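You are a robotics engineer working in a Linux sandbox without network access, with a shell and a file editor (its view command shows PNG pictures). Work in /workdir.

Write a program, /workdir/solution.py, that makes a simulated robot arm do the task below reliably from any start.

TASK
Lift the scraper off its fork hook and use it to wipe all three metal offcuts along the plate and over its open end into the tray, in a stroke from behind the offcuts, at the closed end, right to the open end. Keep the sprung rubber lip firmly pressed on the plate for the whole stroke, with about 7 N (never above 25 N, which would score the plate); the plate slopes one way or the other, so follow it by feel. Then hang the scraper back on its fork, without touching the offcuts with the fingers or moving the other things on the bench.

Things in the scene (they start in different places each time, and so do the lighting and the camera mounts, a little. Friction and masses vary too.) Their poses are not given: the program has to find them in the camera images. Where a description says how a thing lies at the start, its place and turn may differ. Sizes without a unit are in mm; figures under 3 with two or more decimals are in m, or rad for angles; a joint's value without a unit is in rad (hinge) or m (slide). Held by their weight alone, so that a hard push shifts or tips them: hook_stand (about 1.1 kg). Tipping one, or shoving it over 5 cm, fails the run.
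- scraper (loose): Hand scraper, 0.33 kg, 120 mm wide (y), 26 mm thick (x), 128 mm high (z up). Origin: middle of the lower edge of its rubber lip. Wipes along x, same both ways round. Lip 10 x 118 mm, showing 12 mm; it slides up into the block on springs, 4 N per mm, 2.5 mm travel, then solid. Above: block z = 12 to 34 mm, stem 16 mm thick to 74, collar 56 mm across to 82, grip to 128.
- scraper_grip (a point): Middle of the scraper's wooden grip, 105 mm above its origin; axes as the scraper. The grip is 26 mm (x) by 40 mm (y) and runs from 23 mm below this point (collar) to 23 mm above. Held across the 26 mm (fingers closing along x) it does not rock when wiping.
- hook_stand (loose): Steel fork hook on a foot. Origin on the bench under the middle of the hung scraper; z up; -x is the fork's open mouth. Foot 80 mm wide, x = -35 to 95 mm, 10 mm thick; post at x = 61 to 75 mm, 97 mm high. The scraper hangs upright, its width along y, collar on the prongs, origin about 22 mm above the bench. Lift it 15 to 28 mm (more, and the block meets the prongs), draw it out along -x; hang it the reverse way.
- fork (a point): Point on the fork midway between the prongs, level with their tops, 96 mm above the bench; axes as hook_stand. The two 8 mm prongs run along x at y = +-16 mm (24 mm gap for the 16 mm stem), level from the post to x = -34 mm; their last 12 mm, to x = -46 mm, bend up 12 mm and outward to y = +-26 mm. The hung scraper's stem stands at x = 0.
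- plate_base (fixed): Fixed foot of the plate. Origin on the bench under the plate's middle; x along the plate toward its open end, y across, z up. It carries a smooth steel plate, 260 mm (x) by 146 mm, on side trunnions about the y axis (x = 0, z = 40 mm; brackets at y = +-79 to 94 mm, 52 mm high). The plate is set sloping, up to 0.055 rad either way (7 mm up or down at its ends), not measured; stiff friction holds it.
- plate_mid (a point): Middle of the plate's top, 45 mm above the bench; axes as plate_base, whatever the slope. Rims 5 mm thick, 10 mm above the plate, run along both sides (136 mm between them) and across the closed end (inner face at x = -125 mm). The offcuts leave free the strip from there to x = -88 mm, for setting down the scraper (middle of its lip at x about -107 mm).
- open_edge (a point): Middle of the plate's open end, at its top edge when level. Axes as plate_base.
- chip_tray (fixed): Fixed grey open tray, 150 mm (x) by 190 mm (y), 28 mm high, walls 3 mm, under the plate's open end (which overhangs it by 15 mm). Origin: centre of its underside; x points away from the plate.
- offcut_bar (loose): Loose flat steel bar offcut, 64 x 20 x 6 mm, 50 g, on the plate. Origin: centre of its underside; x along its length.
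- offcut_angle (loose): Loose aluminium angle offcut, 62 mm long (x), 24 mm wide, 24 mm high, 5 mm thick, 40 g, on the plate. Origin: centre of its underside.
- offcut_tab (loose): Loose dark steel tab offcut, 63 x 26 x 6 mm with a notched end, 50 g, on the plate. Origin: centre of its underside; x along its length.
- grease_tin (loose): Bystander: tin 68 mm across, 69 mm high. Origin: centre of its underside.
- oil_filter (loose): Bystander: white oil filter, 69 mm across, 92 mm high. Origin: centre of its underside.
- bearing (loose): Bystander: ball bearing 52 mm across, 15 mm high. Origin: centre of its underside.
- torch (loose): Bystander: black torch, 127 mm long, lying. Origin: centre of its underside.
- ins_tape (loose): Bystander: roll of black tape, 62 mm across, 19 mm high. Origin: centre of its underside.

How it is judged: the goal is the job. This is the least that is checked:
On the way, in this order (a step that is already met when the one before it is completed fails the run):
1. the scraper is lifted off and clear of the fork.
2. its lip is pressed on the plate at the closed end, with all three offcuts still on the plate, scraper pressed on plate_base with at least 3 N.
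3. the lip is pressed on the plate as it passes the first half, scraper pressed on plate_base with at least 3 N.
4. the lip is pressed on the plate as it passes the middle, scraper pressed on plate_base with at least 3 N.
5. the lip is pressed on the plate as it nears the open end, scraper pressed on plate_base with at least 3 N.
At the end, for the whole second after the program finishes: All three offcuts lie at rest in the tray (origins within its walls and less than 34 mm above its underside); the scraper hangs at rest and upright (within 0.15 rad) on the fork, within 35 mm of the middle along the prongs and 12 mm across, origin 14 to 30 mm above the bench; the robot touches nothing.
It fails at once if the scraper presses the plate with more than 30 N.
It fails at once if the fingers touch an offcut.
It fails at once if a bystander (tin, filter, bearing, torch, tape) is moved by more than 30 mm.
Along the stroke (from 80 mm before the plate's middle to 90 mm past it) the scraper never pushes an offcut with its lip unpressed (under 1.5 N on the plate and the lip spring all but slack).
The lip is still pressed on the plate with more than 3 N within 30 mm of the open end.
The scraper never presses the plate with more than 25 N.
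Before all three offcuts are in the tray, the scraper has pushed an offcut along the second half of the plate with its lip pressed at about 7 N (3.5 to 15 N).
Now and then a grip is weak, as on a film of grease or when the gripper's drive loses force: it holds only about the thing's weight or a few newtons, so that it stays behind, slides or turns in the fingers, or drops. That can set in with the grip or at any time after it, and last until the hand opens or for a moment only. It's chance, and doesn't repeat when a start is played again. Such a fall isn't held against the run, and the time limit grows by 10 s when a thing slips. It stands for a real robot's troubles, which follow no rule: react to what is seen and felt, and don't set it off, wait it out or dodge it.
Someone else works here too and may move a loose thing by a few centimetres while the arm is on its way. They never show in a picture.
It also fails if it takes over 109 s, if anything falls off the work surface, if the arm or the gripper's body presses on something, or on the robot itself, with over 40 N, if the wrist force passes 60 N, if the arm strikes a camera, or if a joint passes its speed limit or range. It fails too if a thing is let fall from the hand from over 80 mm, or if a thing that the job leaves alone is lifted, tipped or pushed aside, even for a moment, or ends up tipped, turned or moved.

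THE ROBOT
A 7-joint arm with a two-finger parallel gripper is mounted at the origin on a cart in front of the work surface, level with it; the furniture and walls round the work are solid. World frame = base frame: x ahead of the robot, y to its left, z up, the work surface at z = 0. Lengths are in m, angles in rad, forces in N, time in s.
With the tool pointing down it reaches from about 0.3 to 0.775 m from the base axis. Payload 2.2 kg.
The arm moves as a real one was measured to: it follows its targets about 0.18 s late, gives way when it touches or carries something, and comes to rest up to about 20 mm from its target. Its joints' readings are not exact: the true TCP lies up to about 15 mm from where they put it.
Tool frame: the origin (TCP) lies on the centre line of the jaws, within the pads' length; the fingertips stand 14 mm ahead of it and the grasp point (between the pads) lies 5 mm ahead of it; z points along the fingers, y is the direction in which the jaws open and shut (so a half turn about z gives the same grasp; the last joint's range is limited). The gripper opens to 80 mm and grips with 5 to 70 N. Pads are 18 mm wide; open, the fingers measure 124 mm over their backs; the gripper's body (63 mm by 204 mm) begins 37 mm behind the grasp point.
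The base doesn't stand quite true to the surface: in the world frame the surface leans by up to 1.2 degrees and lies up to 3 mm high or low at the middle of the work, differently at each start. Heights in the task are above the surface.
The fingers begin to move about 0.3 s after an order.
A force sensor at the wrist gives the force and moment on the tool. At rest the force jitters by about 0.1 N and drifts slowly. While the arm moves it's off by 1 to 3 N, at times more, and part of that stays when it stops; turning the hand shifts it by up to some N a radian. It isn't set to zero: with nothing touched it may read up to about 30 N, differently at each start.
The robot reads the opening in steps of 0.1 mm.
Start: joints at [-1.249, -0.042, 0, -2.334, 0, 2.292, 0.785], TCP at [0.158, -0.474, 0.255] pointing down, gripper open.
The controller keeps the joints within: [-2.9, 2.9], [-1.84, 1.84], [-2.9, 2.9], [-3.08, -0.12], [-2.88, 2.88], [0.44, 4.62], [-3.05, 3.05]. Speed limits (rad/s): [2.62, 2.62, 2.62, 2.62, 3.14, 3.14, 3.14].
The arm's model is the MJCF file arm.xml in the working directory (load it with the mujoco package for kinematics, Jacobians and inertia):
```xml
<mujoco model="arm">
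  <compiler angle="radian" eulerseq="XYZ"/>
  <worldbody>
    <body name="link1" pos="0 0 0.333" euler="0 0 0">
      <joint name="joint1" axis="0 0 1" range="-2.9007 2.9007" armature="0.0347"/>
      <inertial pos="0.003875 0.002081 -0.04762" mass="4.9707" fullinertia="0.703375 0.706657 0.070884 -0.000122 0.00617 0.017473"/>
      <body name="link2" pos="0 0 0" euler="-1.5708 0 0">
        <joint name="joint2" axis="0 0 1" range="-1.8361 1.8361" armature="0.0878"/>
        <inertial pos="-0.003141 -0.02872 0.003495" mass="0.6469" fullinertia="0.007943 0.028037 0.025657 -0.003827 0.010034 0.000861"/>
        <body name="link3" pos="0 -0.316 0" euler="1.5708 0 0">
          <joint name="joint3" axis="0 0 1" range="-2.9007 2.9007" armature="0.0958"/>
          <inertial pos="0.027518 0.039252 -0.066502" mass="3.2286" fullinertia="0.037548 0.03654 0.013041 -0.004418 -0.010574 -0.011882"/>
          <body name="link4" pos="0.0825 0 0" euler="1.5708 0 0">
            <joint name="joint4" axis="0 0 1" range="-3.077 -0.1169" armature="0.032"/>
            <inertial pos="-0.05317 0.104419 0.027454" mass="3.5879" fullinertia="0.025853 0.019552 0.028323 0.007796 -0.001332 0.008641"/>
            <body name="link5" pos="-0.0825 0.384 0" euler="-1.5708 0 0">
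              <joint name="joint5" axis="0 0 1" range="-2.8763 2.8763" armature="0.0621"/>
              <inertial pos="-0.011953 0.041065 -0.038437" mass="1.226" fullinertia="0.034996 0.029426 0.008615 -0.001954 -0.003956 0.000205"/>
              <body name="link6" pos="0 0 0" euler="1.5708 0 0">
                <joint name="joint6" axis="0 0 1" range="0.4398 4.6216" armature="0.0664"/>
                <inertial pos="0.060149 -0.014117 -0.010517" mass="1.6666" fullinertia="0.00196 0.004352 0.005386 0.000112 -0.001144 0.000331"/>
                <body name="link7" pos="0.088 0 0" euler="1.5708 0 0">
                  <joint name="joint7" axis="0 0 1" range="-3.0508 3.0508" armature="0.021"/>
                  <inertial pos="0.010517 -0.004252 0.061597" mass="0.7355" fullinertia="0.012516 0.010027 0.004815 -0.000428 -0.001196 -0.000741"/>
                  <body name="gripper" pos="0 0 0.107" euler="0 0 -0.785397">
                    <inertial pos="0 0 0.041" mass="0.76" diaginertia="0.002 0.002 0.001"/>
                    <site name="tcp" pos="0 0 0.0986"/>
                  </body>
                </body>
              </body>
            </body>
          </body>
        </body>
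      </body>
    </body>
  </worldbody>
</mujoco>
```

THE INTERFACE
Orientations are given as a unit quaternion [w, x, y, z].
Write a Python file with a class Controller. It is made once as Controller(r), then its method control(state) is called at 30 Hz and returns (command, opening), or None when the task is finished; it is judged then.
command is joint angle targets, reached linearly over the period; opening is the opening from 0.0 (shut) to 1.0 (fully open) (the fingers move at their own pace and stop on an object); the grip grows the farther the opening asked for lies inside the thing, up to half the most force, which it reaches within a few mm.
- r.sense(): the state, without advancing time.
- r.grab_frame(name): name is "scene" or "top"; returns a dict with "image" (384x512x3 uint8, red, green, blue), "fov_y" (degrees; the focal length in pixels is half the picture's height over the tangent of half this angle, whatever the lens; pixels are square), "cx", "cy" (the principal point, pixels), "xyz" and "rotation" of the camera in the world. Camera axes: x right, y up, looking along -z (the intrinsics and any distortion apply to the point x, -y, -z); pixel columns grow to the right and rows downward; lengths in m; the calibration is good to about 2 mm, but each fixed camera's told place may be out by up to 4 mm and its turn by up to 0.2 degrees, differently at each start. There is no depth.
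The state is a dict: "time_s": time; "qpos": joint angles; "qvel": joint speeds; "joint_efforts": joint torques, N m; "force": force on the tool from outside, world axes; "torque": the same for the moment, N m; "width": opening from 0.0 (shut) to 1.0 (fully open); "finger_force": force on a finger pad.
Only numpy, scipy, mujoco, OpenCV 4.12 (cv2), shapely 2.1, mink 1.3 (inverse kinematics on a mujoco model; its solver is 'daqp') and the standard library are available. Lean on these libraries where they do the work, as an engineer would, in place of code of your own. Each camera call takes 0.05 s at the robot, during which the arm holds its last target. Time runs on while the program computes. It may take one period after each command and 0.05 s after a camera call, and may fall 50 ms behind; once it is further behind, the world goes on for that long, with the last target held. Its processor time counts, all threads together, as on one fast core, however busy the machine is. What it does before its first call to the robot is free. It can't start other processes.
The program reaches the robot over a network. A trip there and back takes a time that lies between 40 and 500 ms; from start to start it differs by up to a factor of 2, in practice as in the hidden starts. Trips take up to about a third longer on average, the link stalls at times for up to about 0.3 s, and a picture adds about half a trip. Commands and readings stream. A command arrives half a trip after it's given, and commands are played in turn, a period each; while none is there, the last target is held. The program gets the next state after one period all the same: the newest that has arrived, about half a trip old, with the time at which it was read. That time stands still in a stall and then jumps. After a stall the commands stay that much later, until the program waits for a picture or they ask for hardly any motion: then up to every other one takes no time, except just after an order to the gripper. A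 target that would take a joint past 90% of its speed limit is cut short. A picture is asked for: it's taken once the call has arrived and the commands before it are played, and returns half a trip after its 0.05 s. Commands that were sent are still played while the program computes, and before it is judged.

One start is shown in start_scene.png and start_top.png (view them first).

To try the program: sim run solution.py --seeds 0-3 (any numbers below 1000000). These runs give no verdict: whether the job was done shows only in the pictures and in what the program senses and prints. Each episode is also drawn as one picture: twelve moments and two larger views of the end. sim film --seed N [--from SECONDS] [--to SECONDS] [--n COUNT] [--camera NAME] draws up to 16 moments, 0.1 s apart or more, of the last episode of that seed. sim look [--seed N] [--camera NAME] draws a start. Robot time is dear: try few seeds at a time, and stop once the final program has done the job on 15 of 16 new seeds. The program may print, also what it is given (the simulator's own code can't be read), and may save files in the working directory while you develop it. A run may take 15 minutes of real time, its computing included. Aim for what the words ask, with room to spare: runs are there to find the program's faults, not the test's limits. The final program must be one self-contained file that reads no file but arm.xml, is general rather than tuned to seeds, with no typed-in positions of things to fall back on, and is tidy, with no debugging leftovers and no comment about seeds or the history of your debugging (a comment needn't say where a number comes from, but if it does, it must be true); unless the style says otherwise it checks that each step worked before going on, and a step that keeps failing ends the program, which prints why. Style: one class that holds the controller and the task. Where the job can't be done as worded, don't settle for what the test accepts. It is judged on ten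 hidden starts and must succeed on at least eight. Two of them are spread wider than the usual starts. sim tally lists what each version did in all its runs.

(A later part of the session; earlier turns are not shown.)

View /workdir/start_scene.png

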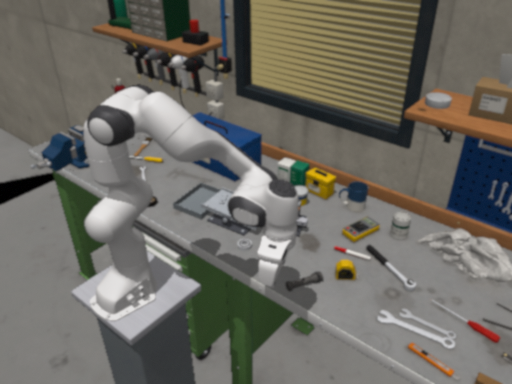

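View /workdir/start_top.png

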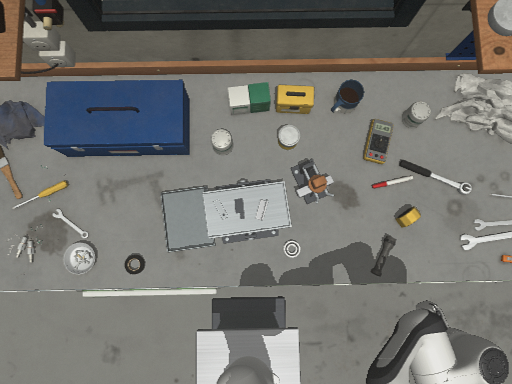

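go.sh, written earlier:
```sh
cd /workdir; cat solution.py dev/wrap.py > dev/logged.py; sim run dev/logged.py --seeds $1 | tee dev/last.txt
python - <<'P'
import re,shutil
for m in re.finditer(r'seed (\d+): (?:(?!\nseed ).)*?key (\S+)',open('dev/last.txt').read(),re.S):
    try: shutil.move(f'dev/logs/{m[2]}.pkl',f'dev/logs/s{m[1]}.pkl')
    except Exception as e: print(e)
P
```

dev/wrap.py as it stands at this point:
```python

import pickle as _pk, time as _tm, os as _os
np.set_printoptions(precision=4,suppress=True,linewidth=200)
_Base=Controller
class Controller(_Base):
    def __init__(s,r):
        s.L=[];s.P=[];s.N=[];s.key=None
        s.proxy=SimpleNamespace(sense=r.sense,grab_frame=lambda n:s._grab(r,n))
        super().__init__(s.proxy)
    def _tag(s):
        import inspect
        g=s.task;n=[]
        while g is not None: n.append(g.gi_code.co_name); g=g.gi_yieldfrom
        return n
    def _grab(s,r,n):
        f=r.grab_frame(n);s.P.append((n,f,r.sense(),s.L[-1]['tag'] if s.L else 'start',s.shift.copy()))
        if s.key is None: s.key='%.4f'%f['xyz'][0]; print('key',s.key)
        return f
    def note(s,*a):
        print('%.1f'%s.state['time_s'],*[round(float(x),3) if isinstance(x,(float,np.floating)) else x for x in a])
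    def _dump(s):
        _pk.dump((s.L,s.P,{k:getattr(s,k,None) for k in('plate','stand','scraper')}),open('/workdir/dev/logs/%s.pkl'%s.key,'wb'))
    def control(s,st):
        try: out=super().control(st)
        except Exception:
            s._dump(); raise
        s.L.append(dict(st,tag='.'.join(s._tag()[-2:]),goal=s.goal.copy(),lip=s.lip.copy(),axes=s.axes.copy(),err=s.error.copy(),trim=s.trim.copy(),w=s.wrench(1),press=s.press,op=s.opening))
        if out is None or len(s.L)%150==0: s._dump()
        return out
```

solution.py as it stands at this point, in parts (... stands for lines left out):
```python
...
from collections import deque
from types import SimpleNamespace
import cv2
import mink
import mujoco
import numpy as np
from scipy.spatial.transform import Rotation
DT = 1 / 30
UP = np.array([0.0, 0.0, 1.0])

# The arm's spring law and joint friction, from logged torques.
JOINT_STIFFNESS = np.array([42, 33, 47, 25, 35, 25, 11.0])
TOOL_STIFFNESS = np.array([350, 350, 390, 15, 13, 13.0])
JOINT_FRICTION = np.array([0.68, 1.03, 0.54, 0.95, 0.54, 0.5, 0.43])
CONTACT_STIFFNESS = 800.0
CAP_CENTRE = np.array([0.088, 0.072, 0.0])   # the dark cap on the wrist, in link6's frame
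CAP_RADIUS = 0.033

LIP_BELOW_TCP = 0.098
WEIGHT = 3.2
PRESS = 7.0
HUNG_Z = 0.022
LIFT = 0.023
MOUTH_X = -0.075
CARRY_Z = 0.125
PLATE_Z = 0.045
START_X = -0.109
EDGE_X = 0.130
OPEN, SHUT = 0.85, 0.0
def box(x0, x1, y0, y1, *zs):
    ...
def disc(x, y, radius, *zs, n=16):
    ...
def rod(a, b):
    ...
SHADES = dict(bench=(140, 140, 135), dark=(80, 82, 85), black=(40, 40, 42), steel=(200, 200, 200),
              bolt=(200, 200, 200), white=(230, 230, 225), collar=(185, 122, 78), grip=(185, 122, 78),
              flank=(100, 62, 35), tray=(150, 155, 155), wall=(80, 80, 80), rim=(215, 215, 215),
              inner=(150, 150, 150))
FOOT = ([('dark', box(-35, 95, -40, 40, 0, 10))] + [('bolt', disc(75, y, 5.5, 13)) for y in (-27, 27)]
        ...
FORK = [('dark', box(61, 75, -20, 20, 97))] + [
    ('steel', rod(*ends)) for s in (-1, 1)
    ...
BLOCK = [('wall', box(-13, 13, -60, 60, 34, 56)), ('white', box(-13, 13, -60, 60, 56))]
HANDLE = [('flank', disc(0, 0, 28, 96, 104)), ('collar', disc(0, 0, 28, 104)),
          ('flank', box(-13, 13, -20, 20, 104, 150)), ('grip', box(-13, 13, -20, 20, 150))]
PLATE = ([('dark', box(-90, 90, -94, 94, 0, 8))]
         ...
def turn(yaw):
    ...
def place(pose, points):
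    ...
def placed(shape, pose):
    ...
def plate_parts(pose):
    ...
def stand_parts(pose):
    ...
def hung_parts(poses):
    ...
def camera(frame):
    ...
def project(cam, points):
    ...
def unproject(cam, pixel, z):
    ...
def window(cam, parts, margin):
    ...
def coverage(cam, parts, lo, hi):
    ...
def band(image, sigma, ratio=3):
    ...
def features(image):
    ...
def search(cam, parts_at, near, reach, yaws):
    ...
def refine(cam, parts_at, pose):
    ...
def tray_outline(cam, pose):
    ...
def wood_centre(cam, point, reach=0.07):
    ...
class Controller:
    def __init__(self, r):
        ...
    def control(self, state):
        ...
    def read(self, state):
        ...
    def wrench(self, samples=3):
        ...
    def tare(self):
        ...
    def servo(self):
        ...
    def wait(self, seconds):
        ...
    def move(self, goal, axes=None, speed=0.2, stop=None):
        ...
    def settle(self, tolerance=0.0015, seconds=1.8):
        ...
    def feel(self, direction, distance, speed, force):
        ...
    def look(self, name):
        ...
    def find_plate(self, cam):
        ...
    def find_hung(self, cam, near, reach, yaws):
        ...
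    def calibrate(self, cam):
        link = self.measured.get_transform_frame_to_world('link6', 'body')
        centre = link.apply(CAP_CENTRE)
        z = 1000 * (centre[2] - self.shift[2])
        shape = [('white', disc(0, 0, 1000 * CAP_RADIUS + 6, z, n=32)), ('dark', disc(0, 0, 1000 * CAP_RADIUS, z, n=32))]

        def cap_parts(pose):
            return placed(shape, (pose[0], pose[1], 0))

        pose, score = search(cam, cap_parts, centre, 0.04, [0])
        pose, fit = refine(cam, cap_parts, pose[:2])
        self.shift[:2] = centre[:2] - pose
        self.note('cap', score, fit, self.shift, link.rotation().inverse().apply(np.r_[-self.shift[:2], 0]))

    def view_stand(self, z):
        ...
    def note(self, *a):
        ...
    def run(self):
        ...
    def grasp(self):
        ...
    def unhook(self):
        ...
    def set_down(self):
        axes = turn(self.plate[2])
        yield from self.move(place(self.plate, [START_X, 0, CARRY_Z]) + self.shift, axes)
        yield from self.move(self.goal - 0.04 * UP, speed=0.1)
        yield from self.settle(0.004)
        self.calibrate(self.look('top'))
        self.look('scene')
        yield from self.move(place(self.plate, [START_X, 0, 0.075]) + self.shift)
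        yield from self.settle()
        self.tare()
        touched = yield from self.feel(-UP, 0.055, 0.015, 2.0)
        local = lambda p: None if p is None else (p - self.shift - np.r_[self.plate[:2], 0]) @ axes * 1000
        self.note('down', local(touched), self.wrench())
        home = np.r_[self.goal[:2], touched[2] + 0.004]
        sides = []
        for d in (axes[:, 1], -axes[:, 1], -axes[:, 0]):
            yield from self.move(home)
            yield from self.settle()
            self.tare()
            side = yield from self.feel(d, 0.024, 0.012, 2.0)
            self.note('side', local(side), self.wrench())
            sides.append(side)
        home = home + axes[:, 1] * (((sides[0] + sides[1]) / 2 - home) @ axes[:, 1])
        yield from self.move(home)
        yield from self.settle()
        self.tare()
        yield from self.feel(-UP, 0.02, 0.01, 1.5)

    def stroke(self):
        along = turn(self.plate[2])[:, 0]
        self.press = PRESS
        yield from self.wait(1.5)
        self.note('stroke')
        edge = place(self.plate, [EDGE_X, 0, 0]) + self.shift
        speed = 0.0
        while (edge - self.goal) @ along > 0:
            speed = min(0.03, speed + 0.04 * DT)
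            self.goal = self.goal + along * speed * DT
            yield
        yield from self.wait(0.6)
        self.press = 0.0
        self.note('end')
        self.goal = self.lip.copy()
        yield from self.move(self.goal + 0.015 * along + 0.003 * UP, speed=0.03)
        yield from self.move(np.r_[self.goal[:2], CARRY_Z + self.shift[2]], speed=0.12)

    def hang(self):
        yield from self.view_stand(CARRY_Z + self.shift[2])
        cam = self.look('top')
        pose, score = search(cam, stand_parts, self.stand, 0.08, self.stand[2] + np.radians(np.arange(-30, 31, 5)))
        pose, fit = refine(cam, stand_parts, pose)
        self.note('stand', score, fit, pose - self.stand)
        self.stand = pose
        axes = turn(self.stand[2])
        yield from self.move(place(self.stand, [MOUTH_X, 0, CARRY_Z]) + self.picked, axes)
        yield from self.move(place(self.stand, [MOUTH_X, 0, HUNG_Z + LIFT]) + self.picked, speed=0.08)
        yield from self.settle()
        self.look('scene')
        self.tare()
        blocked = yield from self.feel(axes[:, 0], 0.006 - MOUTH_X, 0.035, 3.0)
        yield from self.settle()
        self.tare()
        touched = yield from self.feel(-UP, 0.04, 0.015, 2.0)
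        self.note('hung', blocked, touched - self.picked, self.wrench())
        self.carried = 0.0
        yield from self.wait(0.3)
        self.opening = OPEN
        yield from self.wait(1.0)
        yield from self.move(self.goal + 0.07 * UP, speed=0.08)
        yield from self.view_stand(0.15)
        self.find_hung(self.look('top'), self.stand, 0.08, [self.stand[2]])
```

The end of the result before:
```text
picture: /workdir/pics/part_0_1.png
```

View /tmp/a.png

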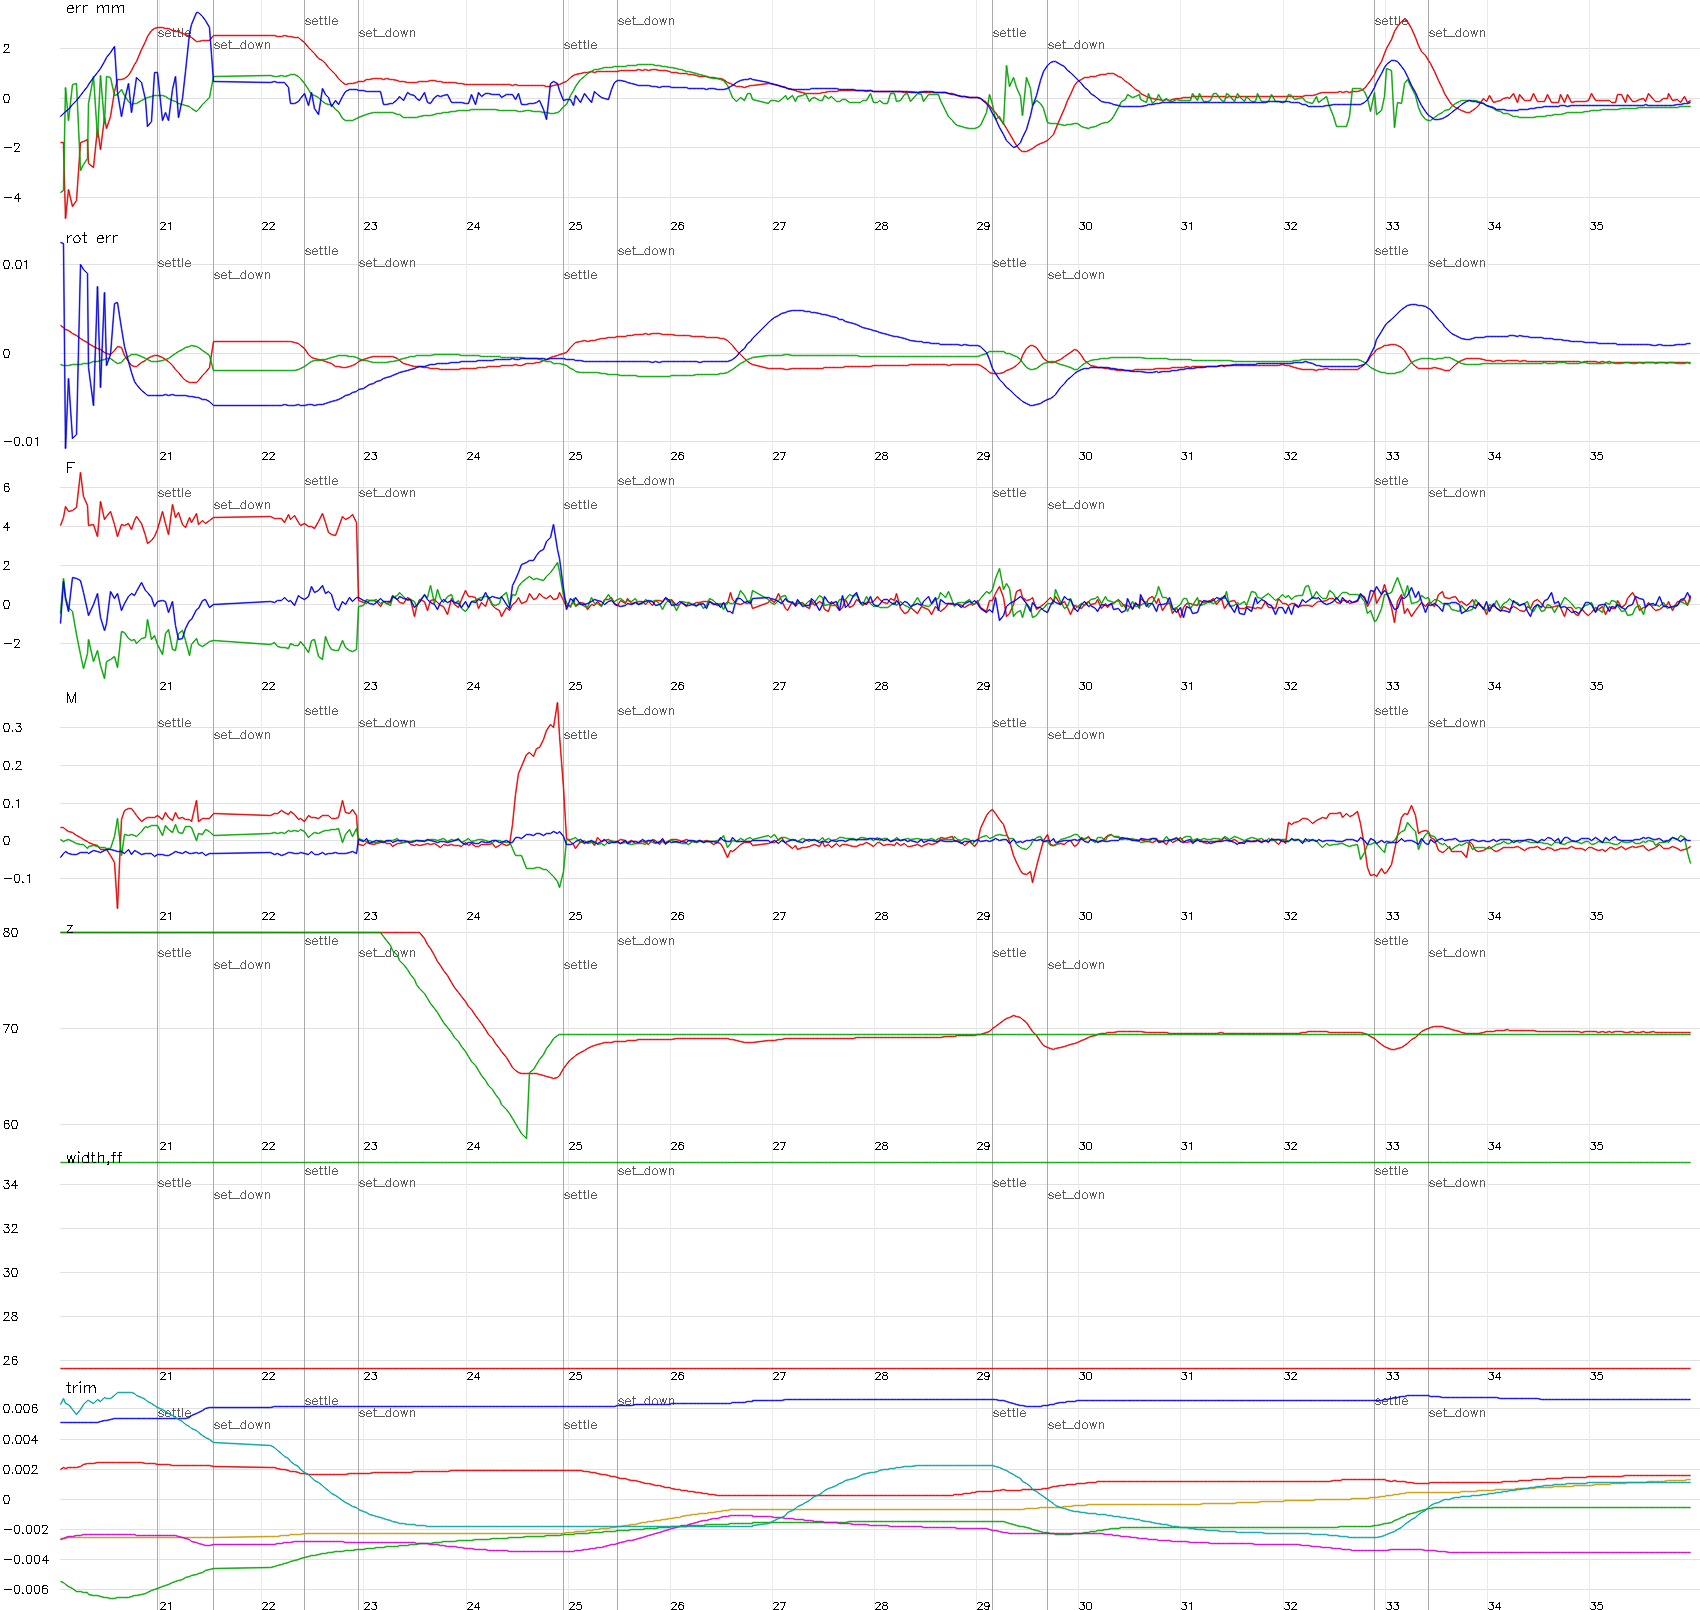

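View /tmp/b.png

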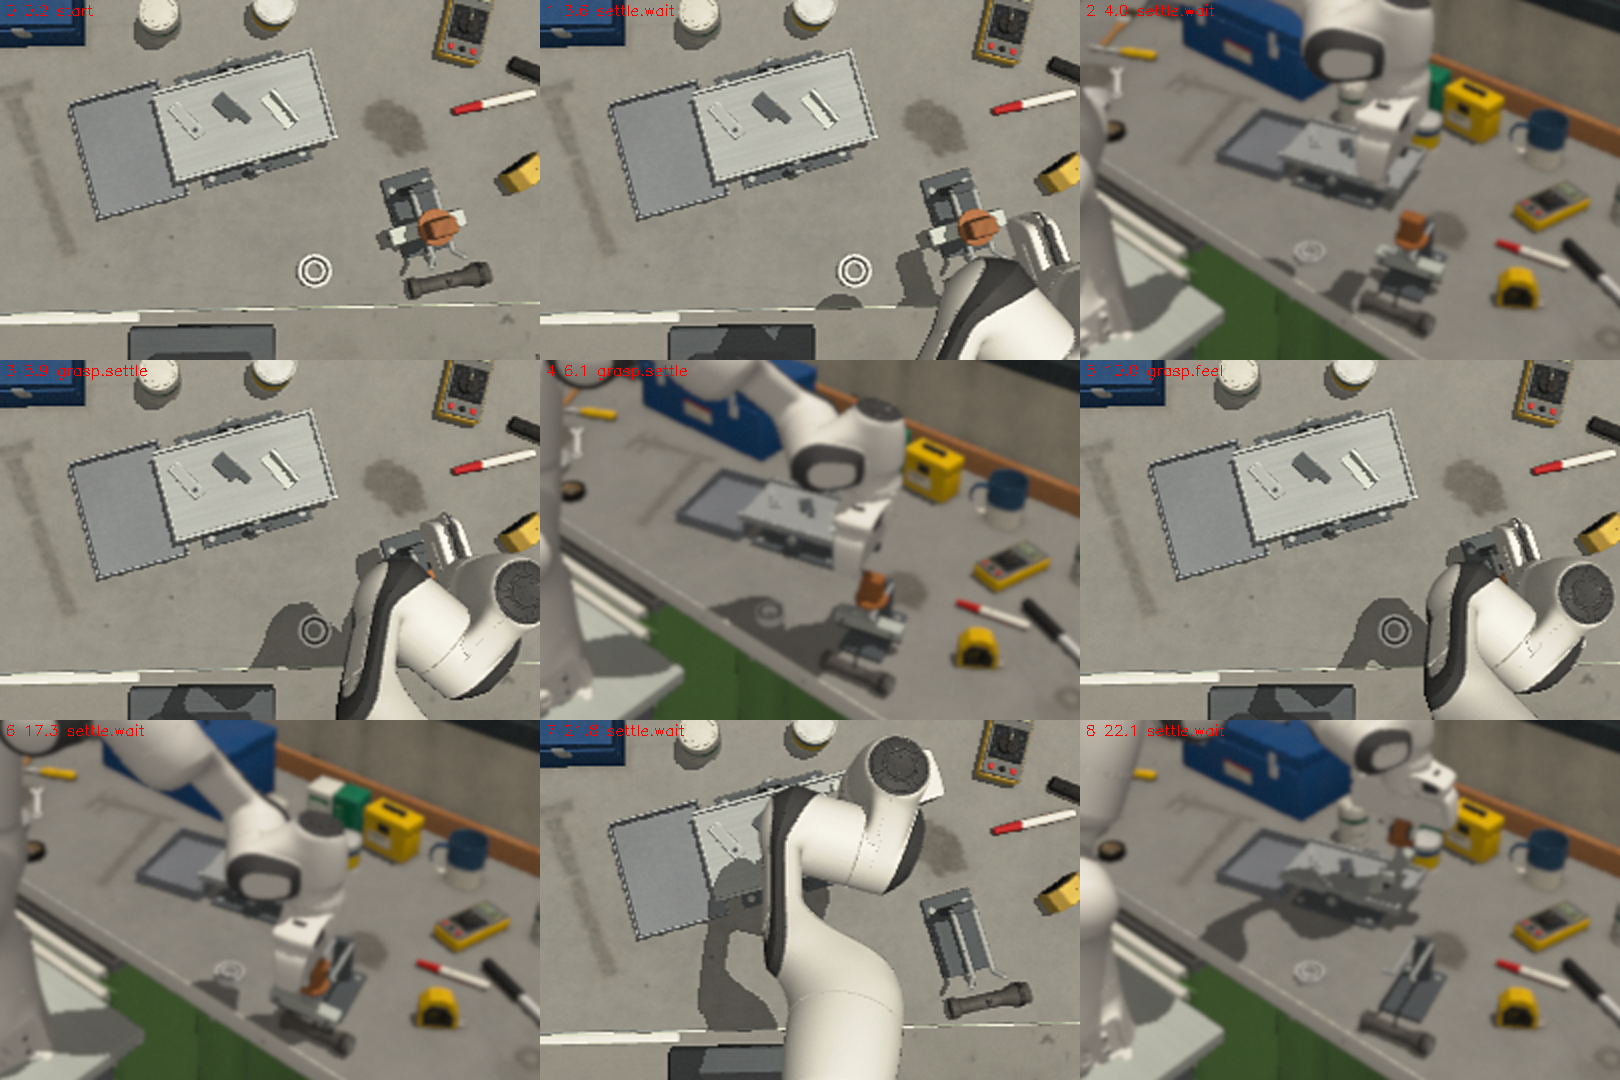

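```bash
cd /workdir; cat > dev/cap.py <<'E'
import sys,pickle;sys.path.insert(0,'.')
from solution import *
np.set_printoptions(precision=1,suppress=True,linewidth=200)
m=mujoco.MjModel.from_xml_path('arm.xml');cfg=mink.Configuration(m)
sets={'e1':[(a,st) for _,a,b,st in pickle.load(open('dev/e1.pkl','rb'))[1]]}
for s in sys.argv[1:]: sets[s]=[(f,st) for n,f,st,tag,sh in pickle.load(open(f'dev/logs/s{s}.pkl','rb'))[1] if n=='top']
o=[]
for k,ps in sets.items():
  for f,st in ps[1:]:
    cam=camera(f);cfg.update(st['qpos']);T=cfg.get_transform_frame_to_world('link6','body')
    g=np.arange(-50,50.1,.5)/1000;X,Y=np.meshgrid(g,g);P=np.stack([.088+X,0*X+.072,Y],-1)@T.rotation().as_matrix().T+T.translation()
    uv=project(cam,P).astype('f4');im=cv2.remap(cam.image,uv,None,cv2.INTER_LINEAR);gr=im.mean(2)
    d=np.median(gr[80:120,80:120]);mk=cv2.morphologyEx((gr<d*1.45).astype('u1'),cv2.MORPH_OPEN,np.ones((15,15)))
    n,lab=cv2.connectedComponents(mk);c=cv2.findContours((lab==lab[100,100]).astype('u1'),0,1)[0][0];(x,y),(a,b),an=cv2.fitEllipse(c)
    print(k,'%.1f'%st['time_s'],T.translation()*1e3,np.array([x/2-50,y/2-50]),np.array([a/4,b/4,an]))
    o.append(im[...,::-1])
while len(o)%8:o.append(o[0]*0)
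cv2.imwrite('/tmp/b.png',np.vstack([np.hstack(o[i:i+8]) for i in range(0,len(o),8)]).astype('u1'))
E
python dev/cap.py 0 1
```

View /tmp/b.png

```text
e1 5.4 [ 399.4 -259.8  411.4] [ 2.8 -3.2] [30.3 33.6 26.2]
e1 8.5 [ 400.5 -258.4  411.7] [ 2.4 -3.3] [30.4 33.6 28.4]
e1 11.6 [ 359.7 -117.8  380.1] [ 4.3 -1.8] [31.1 33.8 32.9]
e1 36.4 [443.5 113.1 380.4] [4.6 0.2] [ 31.7  33.3 162.2]
0 3.4 [ 306.9 -289.   523.4] [ 2.6 -4.5] [29.9 33.8 26. ]
0 5.9 [ 407.2 -265.3  398.7] [ 3.3 -3.7] [30.3 33.5 24.6]
0 10.6 [ 401.9 -263.6  327.8] [ 2.7 -3. ] [30.1 33.7 28.1]
0 21.9 [ 350.4 -117.8  394.1] [ 4.5 -2. ] [31.3 33.8 36.5]
0 54.8 [ 308.7 -318.7  432.7] [ 2.3 -4. ] [29.5 33.9 25.9]
0 67.5 [ 304.5 -310.   454.2] [ 2.4 -3.8] [29.7 34.  27. ]
1 3.6 [ 270.6 -306.8  523.5] [-3.7 -5.1] [30.3 34.  26.3]
1 5.9 [ 339.2 -291.7  398.1] [-3.5 -5. ] [30.6 33.6 31.4]
1 10.0 [ 337.4 -295.2  331.3] [-4.5 -4.3] [31.  33.7 31.7]
1 21.8 [ 528.6 -154.6  395.6] [-3.4 -5.3] [30.8 33.2 23.3]
```

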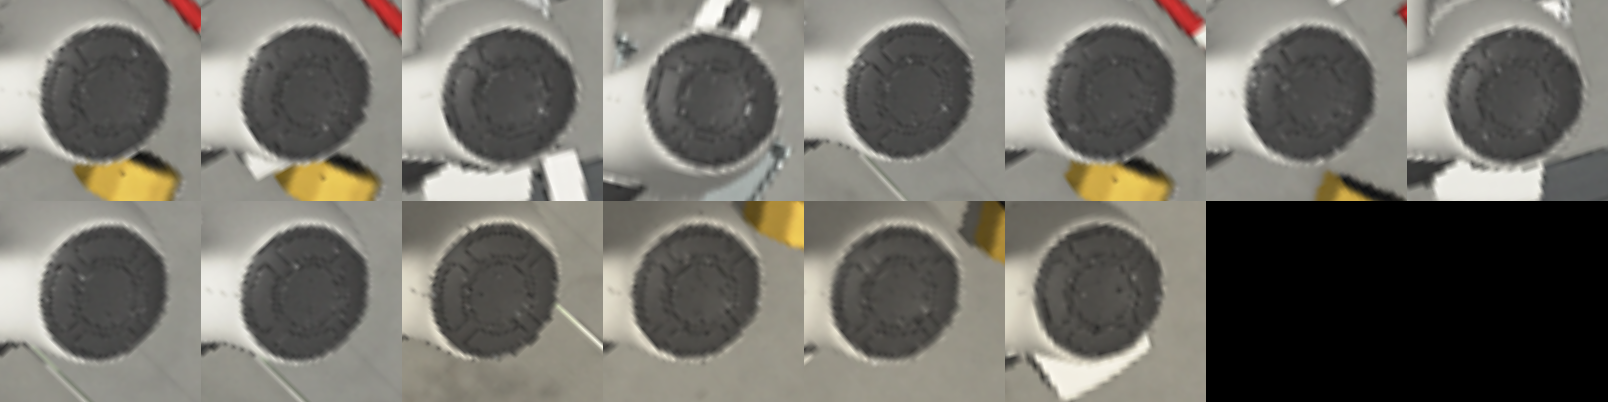

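```bash
cd /workdir; python - <<'E'
s=open('solution.py').read()
a=s.index("        link = self.measured");b=s.index("        pose, score = search(cam, cap_parts")
s=s[:a]+'''        link = self.measured.get_transform_frame_to_world('link6', 'body')
        centre = link.apply(CAP_CENTRE)
        lying = link.rotation().as_matrix() @ turn(-CAP_TILT)[:, [0, 2, 1]]
        height = UP * (centre[2] - self.shift[2])
        shape = [(shade, disc(0, 0, radius, 0, n=32) @ lying.T + height) for shade, radius in (('white', 37), ('dark', 33))]

        def cap_parts(pose):
            return placed(shape, (pose[0], pose[1], 0))

'''+s[b:]
s=s.replace("CAP_RADIUS = 0.033","CAP_TILT = 0.25\nSENSOR_ABOVE_LIP = 0.304")
a=s.index("        yield from self.move(place(self.plate, [START_X, 0, 0.075])");b=s.index("    def hang(self)")
s=s[:a]+'''        local = lambda p: None if p is None else (p - self.shift - np.r_[self.plate[:2], 0]) @ axes * 1000
        spot = place(self.plate, [START_X, 0, 0.075]) + self.shift
        for _ in range(3):
            yield from self.move(spot)
            yield from self.settle()
            self.tare()
            touched = yield from self.feel(-UP, 0.055, 0.015, 2.0)
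            away = -np.sign(self.roll_moment()) * axes[:, 1]
            self.note('down', local(touched), self.roll_moment() / self.wrench()[2])
            spot = np.r_[spot[:2], touched[2] + 0.004]
            yield from self.move(spot)
            yield from self.settle()
            self.tare()
            rim = yield from self.feel(away, 0.021, 0.012, 1.5)
            self.note('side', local(rim), self.wrench())
            if rim is not None:
                break
            spot = spot + 0.011 * away
        spot = spot + away * ((rim - spot) @ away - 0.009)
        self.note('centre', local(spot))
        yield from self.move(spot)
        yield from self.settle()
        self.tare()
        rim = yield from self.feel(-axes[:, 0], 0.024, 0.012, 1.5)
        self.note('back', local(rim))
        yield from self.move(spot)
        yield from self.settle()
        self.tare()
        yield from self.feel(-UP, 0.02, 0.01, 1.5)

    def roll_moment(self):
        wrench = self.wrench()
        return (wrench[3:] + np.cross(SENSOR_ABOVE_LIP * UP, wrench[:3])) @ self.axes[:, 0]

    def stroke(self):
        along, across, _ = turn(self.plate[2]).T
        trim = self.trim.copy()
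        self.press = PRESS
        self.note('stroke')
        edge = place(self.plate, [EDGE_X, 0, 0]) + self.shift
        speed, roll = -0.04, 0.0
        while (edge - self.goal) @ along > 0:
            speed = min(0.03, speed + 0.04 * DT)
            roll = np.clip(roll + 0.03 * DT * self.roll_moment(), -0.05, 0.05)
            side = self.wrench(8)[:3] @ across
            self.goal_axes = Rotation.from_rotvec(roll * along).as_matrix() @ turn(self.plate[2])
            self.goal = self.goal + DT * (along * max(speed, 0) + across * 0.002 * (side - np.clip(side, -1.5, 1.5)))
            yield
        yield from self.wait(0.3)
        self.press = 0.0
        self.trim = trim
        self.note('end', roll)
        yield from self.move(self.goal + 0.02 * along + 0.003 * UP, speed=0.03)
        yield from self.move(np.r_[self.goal[:2], CARRY_Z + self.shift[2]], turn(self.plate[2]), speed=0.12)

'''+s[b:]
open('solution.py','w').write(s)
w=open('dev/wrap.py').read()
w=w.replace("        if out is None or","        if out is None: print('ff',sorted({round(l['finger_force']) for l in s.L}))\n        if out is None or")
open('dev/wrap.py','w').write(w)
E
bash dev/go.sh 1-6
```

```text
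seed 1: ran (62.91 s, 1.47 s of it while the program computed)
  peaks (forces smoothed over 0.04 s; joint_speed as a share of its limit): {'wrist_N': 6.17, 'joint_speed': 0.24}
  printed:
    key 0.4349
    0.2 plate [ 0.5833 -0.0688  1.8281]
    0.2 hung 0.797 0.647 [ 0.3979 -0.3507  0.2786  0.4045 -0.3471  0.2616] [ 0.0074  0.0016 -0.017 ]
    3.3 hung 0.765 0.61 [ 0.3979 -0.3508  0.2786  0.4045 -0.3472  0.2603] [ 0.0074  0.0016 -0.0184]
    5.5 cap 0.568 0.68 [ 0.     -0.0063  0.    ] [-0.0041 -0.     -0.0047]
    5.8 wood [295.6118 245.251 ] [295.8033 245.5738]
    9.5 palm [ 0.4044 -0.3537  0.0281] [-0.7487  0.2804  2.5416  0.0026  0.1417 -0.0045]
    9.8 cap 0.561 0.653 [ 0.0011 -0.0034  0.0081] [-0.003   0.     -0.0018]
    12.1 grip 25.783 34.669 [ 0.2975 -0.52   -0.3289 -0.0588 -0.0088  0.0009]
    13.7 lifted [-0.054  -0.1217 -3.3462  0.001   0.0098 -0.0003]
    16.3 out None
    21.6 cap 0.566 0.593 [ 0.0009 -0.0038  0.0081] [-0.002   0.     -0.0034]
    25.4 down [-109.2893   -0.157    44.167 ] 0.04
    28.2 side [-109.083    -3.9645   48.9341] [-1.5402 -0.3729  0.915  -0.1617  0.4668  0.0133]
    28.2 centre [-109.        5.0355   48.167 ]
    31.8 back None
    33.7 stroke
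    43.4 end 0.033
    49.2 stand 0.599 0.587 [ 0.0002 -0.0003  0.005 ]
    57.2 hung None [ 0.4029 -0.3493  0.022 ] [-0.6611  0.3299  2.9447  0.1296  0.135   0.0054]
    61.3 hung 0.768 0.62 [ 0.398  -0.3504  0.2777  0.4015 -0.3511  0.2939] [ 0.0031 -0.0017  0.0162]
    ff [0, 11, 14, 35]
seed 2: ran (67.82 s, 1.21 s of it while the program computed)
  peaks (forces smoothed over 0.04 s; joint_speed as a share of its limit): {'wrist_N': 7.11, 'joint_speed': 0.21}
  printed:
    key 0.3911
    0.2 plate [0.5062 0.0526 1.2842]
    0.2 hung 0.818 0.768 [ 0.5961 -0.2239  0.3402  0.5976 -0.2238  0.3361] [ 0.0015 -0.0004 -0.0041]
    4.0 hung 0.816 0.769 [ 0.596  -0.2239  0.3403  0.5976 -0.2238  0.336 ] [ 0.0015 -0.0004 -0.0043]
    7.4 cap 0.576 0.65 [-0.0038 -0.0009  0.    ] [ 0.0033 -0.     -0.0022]
    7.8 wood [295.4468 200.4415] [295.4432 200.8011]
    11.8 palm [ 0.5936 -0.2245  0.0227] [-0.3764  0.4122  2.4209  0.0264 -0.0109  0.0003]
    12.2 cap 0.624 0.657 [-0.0041 -0.0009  0.0027] [ 0.0035 -0.     -0.0023]
    14.3 grip 25.646 34.798 [-0.0694  0.1908  0.217   0.0782 -0.0156  0.0019]
    15.9 lifted [ 0.0849  0.129  -3.4418  0.0204 -0.0102 -0.0019]
    18.3 out None
    23.3 cap 0.458 0.405 [-0.005   0.      0.0027] [ 0.0049  0.     -0.0005]
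    27.2 down [-109.201     0.3261   45.3357] -0.059
    30.1 side [-109.1084    9.7368   49.7847] [ 1.3538 -0.7875 -0.4819 -0.1542 -0.4676 -0.0039]
    30.1 centre [-109.        0.7368   49.3357]
    33.1 back [-124.6962    0.6239   48.7736]
    35.7 stroke
    45.3 end -0.01
    51.4 stand 0.741 0.837 [-0.0002  0.     -0.0011]
    61.5 hung None [ 0.6014 -0.2218  0.0226] [-0.1847 -0.1548  2.1169  0.0582  0.0553  0.0063]
    66.3 hung 0.805 0.771 [ 0.596  -0.224   0.3401  0.6009 -0.2233  0.344 ] [ 0.0049 -0.0011  0.0039]
    ff [0, 5, 35]
seed 3: ran (63.63 s, 1.47 s of it while the program computed)
  peaks (forces smoothed over 0.04 s; joint_speed as a share of its limit): {'wrist_N': 7.13, 'joint_speed': 0.32}
  printed:
    key 0.3835
    0.2 plate [ 0.4552 -0.0016  1.6291]
    0.2 hung 0.882 0.73 [ 0.5422 -0.2809  0.0698  0.5427 -0.28    0.0682] [ 0.0006  0.0008 -0.0016]
    3.6 hung 0.879 0.692 [ 0.5418 -0.2806  0.0634  0.5427 -0.2803  0.0677] [0.0009 0.0003 0.0043]
    6.8 cap 0.491 0.48 [-0.0018  0.0014  0.    ] [ 0.0022 -0.      0.0004]
    7.1 wood [304.6733 219.2327] [304.8398 219.5856]
    11.6 palm [ 0.5412 -0.2793  0.0217] [-0.4359  0.2297  2.1002  0.0319  0.0504 -0.0013]
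    11.9 cap 0.465 0.504 [-0.0017  0.0016  0.0017] [ 0.0022 -0.      0.0007]
    13.9 grip 25.783 34.397 [ 0.0403  0.025  -0.2511 -0.0208 -0.0563 -0.0031]
    15.5 lifted [ 0.281   0.0944 -3.2403  0.0093 -0.0285 -0.001 ]
    17.9 out None
    23.1 cap 0.442 0.438 [-0.0018  0.0023  0.0017] [0.0023 0.     0.0018]
    26.6 down [-109.1921    0.4638   48.5683] -0.078
    29.4 side [-108.4785   11.7089   53.5554] [ 1.5048  0.6136  0.1529  0.1765 -0.4587 -0.0375]
    29.4 centre [-109.        2.7089   52.5683]
    32.0 back [-125.9548    2.1243   52.6362]
    33.9 stroke
    43.5 end -0.017
    49.2 stand 0.885 0.701 [ 0.0004 -0.0004  0.009 ]
    57.6 hung None [ 0.5477 -0.2808  0.0228] [-0.1101 -0.0047  2.3323  0.0518  0.0426  0.0079]
    62.1 hung 0.856 0.709 [ 0.542  -0.2809  0.0681  0.5458 -0.2813  0.0711] [ 0.0038 -0.0007  0.003 ]
    ff [0, 10, 34, 35]
seed 4: stopped at 42.81 s: the program stopped with an error, or used up its computing time (42.81 s, 0.97 s of it while the program computed)
  peaks (forces smoothed over 0.04 s; joint_speed as a share of its limit): {'wrist_N': 15.1, 'joint_speed': 0.5}
  printed:
    Traceback (most recent call last):
      File "/workdir/dev/logged.py", line 544, in control
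        try: out=super().control(st)
                 ~~~~~~~~~~~~~~~^^^^
      File "/workdir/dev/logged.py", line 245, in control
        next(self.task)
        ~~~~^^^^^^^^^^^
      File "/workdir/dev/logged.py", line 389, in run
        yield from self.set_down()
      File "/workdir/dev/logged.py", line 459, in set_down
        spot = spot + away * ((rim - spot) @ away - 0.009)
                               ~~~~^~~~~~
    TypeError: unsupported operand type(s) for -: 'NoneType' and 'float'
    key 0.4299
    0.2 plate [0.5423 0.0401 7.5628]
    0.2 hung 0.766 0.528 [ 0.4932 -0.3464 -3.1472  0.4843 -0.3444 -3.1412] [ 0.0089 -0.0019  0.006 ]
    5.2 hung 0.664 0.477 [ 0.4949 -0.3461 -3.1371  0.4841 -0.3443 -3.1431] [ 0.0108 -0.0018 -0.006 ]
    7.6 cap 0.546 0.596 [ 0.0028 -0.0043  0.    ] [-0.0048  0.     -0.0019]
    7.9 wood [306.3602 229.6919] [306.3557 230.0464]
    12.4 palm [ 0.4871 -0.3489  0.0309] [-0.3828  0.2504  2.1877  0.0056  0.1071 -0.0005]
    12.7 cap 0.382 0.411 [ 0.0031 -0.0003  0.0109] [-0.0027  0.      0.0016]
    14.7 grip 25.646 34.705 [ 0.2242 -0.3902 -0.2476 -0.0415 -0.0228  0.0041]
    16.3 lifted [-0.22   -0.2811 -3.1048 -0.0051  0.0057 -0.0025]
    18.5 out [ 0.5467 -0.3493  0.0554]
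    25.0 cap 0.404 0.441 [ 0.0021 -0.0013  0.0109] [-0.0023  0.     -0.0011]
    28.5 down [-109.4536   -0.1326   60.7552] 0.046
    31.9 side None [ 0.0549 -0.2511 -0.0294 -0.0269 -0.0211 -0.0004]
    33.6 down [-109.2408  -10.5074   60.7064] -0.01
    37.3 side None [-0.3544  0.1785  0.0229  0.0045 -0.0064  0.0016]
    39.2 down [-109.1786    0.3174   60.6847] -0.014
    42.7 side None [ 0.236   0.106   0.3699  0.0501  0.0082 -0.002 ]
seed 5: ran (67.48 s, 1.77 s of it while the program computed)
  peaks (forces smoothed over 0.04 s; joint_speed as a share of its limit): {'wrist_N': 8.33, 'joint_speed': 0.24}
  printed:
    key 0.3878
    0.2 plate [0.4643 0.0373 1.4195]
    0.2 hung 0.856 0.675 [ 0.5067 -0.2872  0.3036  0.5048 -0.2857  0.2946] [-0.0014  0.0019 -0.009 ]
    4.2 hung 0.785 0.613 [ 0.5067 -0.2874  0.307   0.5051 -0.2862  0.2923] [-0.0011  0.0017 -0.0147]
    6.8 cap 0.477 0.455 [-0.0003 -0.0023  0.    ] [-0.0008  0.     -0.0021]
    7.2 wood [299.0813 227.5024] [299.1256 227.8894]
    11.4 palm [ 0.5052 -0.2884  0.0199] [-0.311   0.4384  2.4079  0.0244 -0.0148 -0.0067]
    11.8 cap 0.39 0.463 [ 0.0006 -0.0023 -0.0001] [-0.0017  0.     -0.0017]
    13.8 grip 25.646 34.778 [ 0.1492  0.1732 -0.0977  0.0349 -0.0632 -0.0043]
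    15.5 lifted [-0.2918  0.0294 -2.9759  0.0147 -0.0037  0.0024]
    17.8 out None
    22.9 cap 0.404 0.347 [-0.0003 -0.0007 -0.0001] [ 0.0002  0.     -0.0008]
    26.6 down [-109.1508    0.2435   45.1547] -0.019
    30.0 side [-108.8412   15.8583   51.9991] [ 1.6152 -0.0951  0.9039 -0.019  -0.3667 -0.0189]
    30.0 centre [-109.        6.8583   49.1547]
    33.9 back [-124.4474    6.5283   49.1107]
    35.8 stroke
    45.4 end -0.002
    51.6 stand 0.743 0.625 [-0.0001  0.0002 -0.0053]
    61.3 hung None [ 0.5115 -0.2851  0.0219] [-0.1724  0.2376  2.2165  0.0325  0.0167  0.001 ]
    65.8 hung 0.79 0.649 [ 0.5067 -0.2873  0.3071  0.5107 -0.2868  0.3096] [ 0.004  -0.0007  0.0024]
    ff [0, 35, 36]
seed 6: ran (62.33 s, 1.47 s of it while the program computed)
  peaks (forces smoothed over 0.04 s; joint_speed as a share of its limit): {'wrist_N': 8.02, 'joint_speed': 0.29}
  printed:
    key 0.4163
    0.2 plate [0.4695 0.0142 1.4957]
    0.2 hung 0.927 0.816 [ 0.4577 -0.2313  0.0421  0.455  -0.2308  0.0358] [-0.0027  0.0007 -0.0063]
    3.9 hung 0.911 0.809 [ 0.4577 -0.2313  0.0415  0.455  -0.2308  0.0357] [-0.0027  0.0006 -0.0058]
    6.2 cap 0.48 0.592 [-0.0021  0.0004  0.    ] [ 0.002   0.     -0.0006]
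    6.4 wood [276.5238 225.4444] [276.6089 225.7933]
    10.1 palm [ 0.4528 -0.2306  0.028 ] [-0.5367  0.2895  2.557   0.0127  0.0833 -0.0071]
    10.4 cap 0.469 0.578 [-0.0022  0.0023  0.008 ] [ 0.003  -0.      0.0011]
    12.6 grip 25.646 34.686 [ 0.3785 -0.34   -0.1205 -0.0255 -0.0566  0.0031]
    14.2 lifted [ 0.0661 -0.0419 -2.6371 -0.0009 -0.0123 -0.0029]
    16.6 out None
    21.8 cap 0.319 0.307 [-0.002   0.0014  0.008 ] [0.0022 0.     0.0009]
    25.7 down [-109.3607   -0.477    40.6798] 0.055
    28.2 side [-109.3293   -9.4846   45.0284] [-1.5851  0.2128  1.0256  0.0114  0.3699 -0.0004]
    28.2 centre [-109.       -0.4846   44.6798]
    30.8 back [-124.6733   -0.7713   44.9435]
    33.1 stroke
    42.7 end 0.014
    48.4 stand 0.914 0.85 [-0.0001  0.     -0.0008]
    56.5 hung None [ 0.4626 -0.2314  0.0223] [-0.4945  0.0203  2.089   0.0513  0.0695  0.0074]
    60.9 hung 0.907 0.784 [ 0.4576 -0.2313  0.0419  0.4595 -0.2316  0.0599] [ 0.0019 -0.0004  0.018 ]
    ff [0, 35]
seed 1 drawn, picture: /workdir/pics/film_11_1.png
seed 2 drawn, picture: /workdir/pics/film_11_2.png
seed 3 drawn, picture: /workdir/pics/film_11_3.png
seed 4 drawn, picture: /workdir/pics/film_11_4.png
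seed 5 drawn, picture: /workdir/pics/film_11_5.png
seed 6 drawn, picture: /workdir/pics/film_11_6.png
6 run
```

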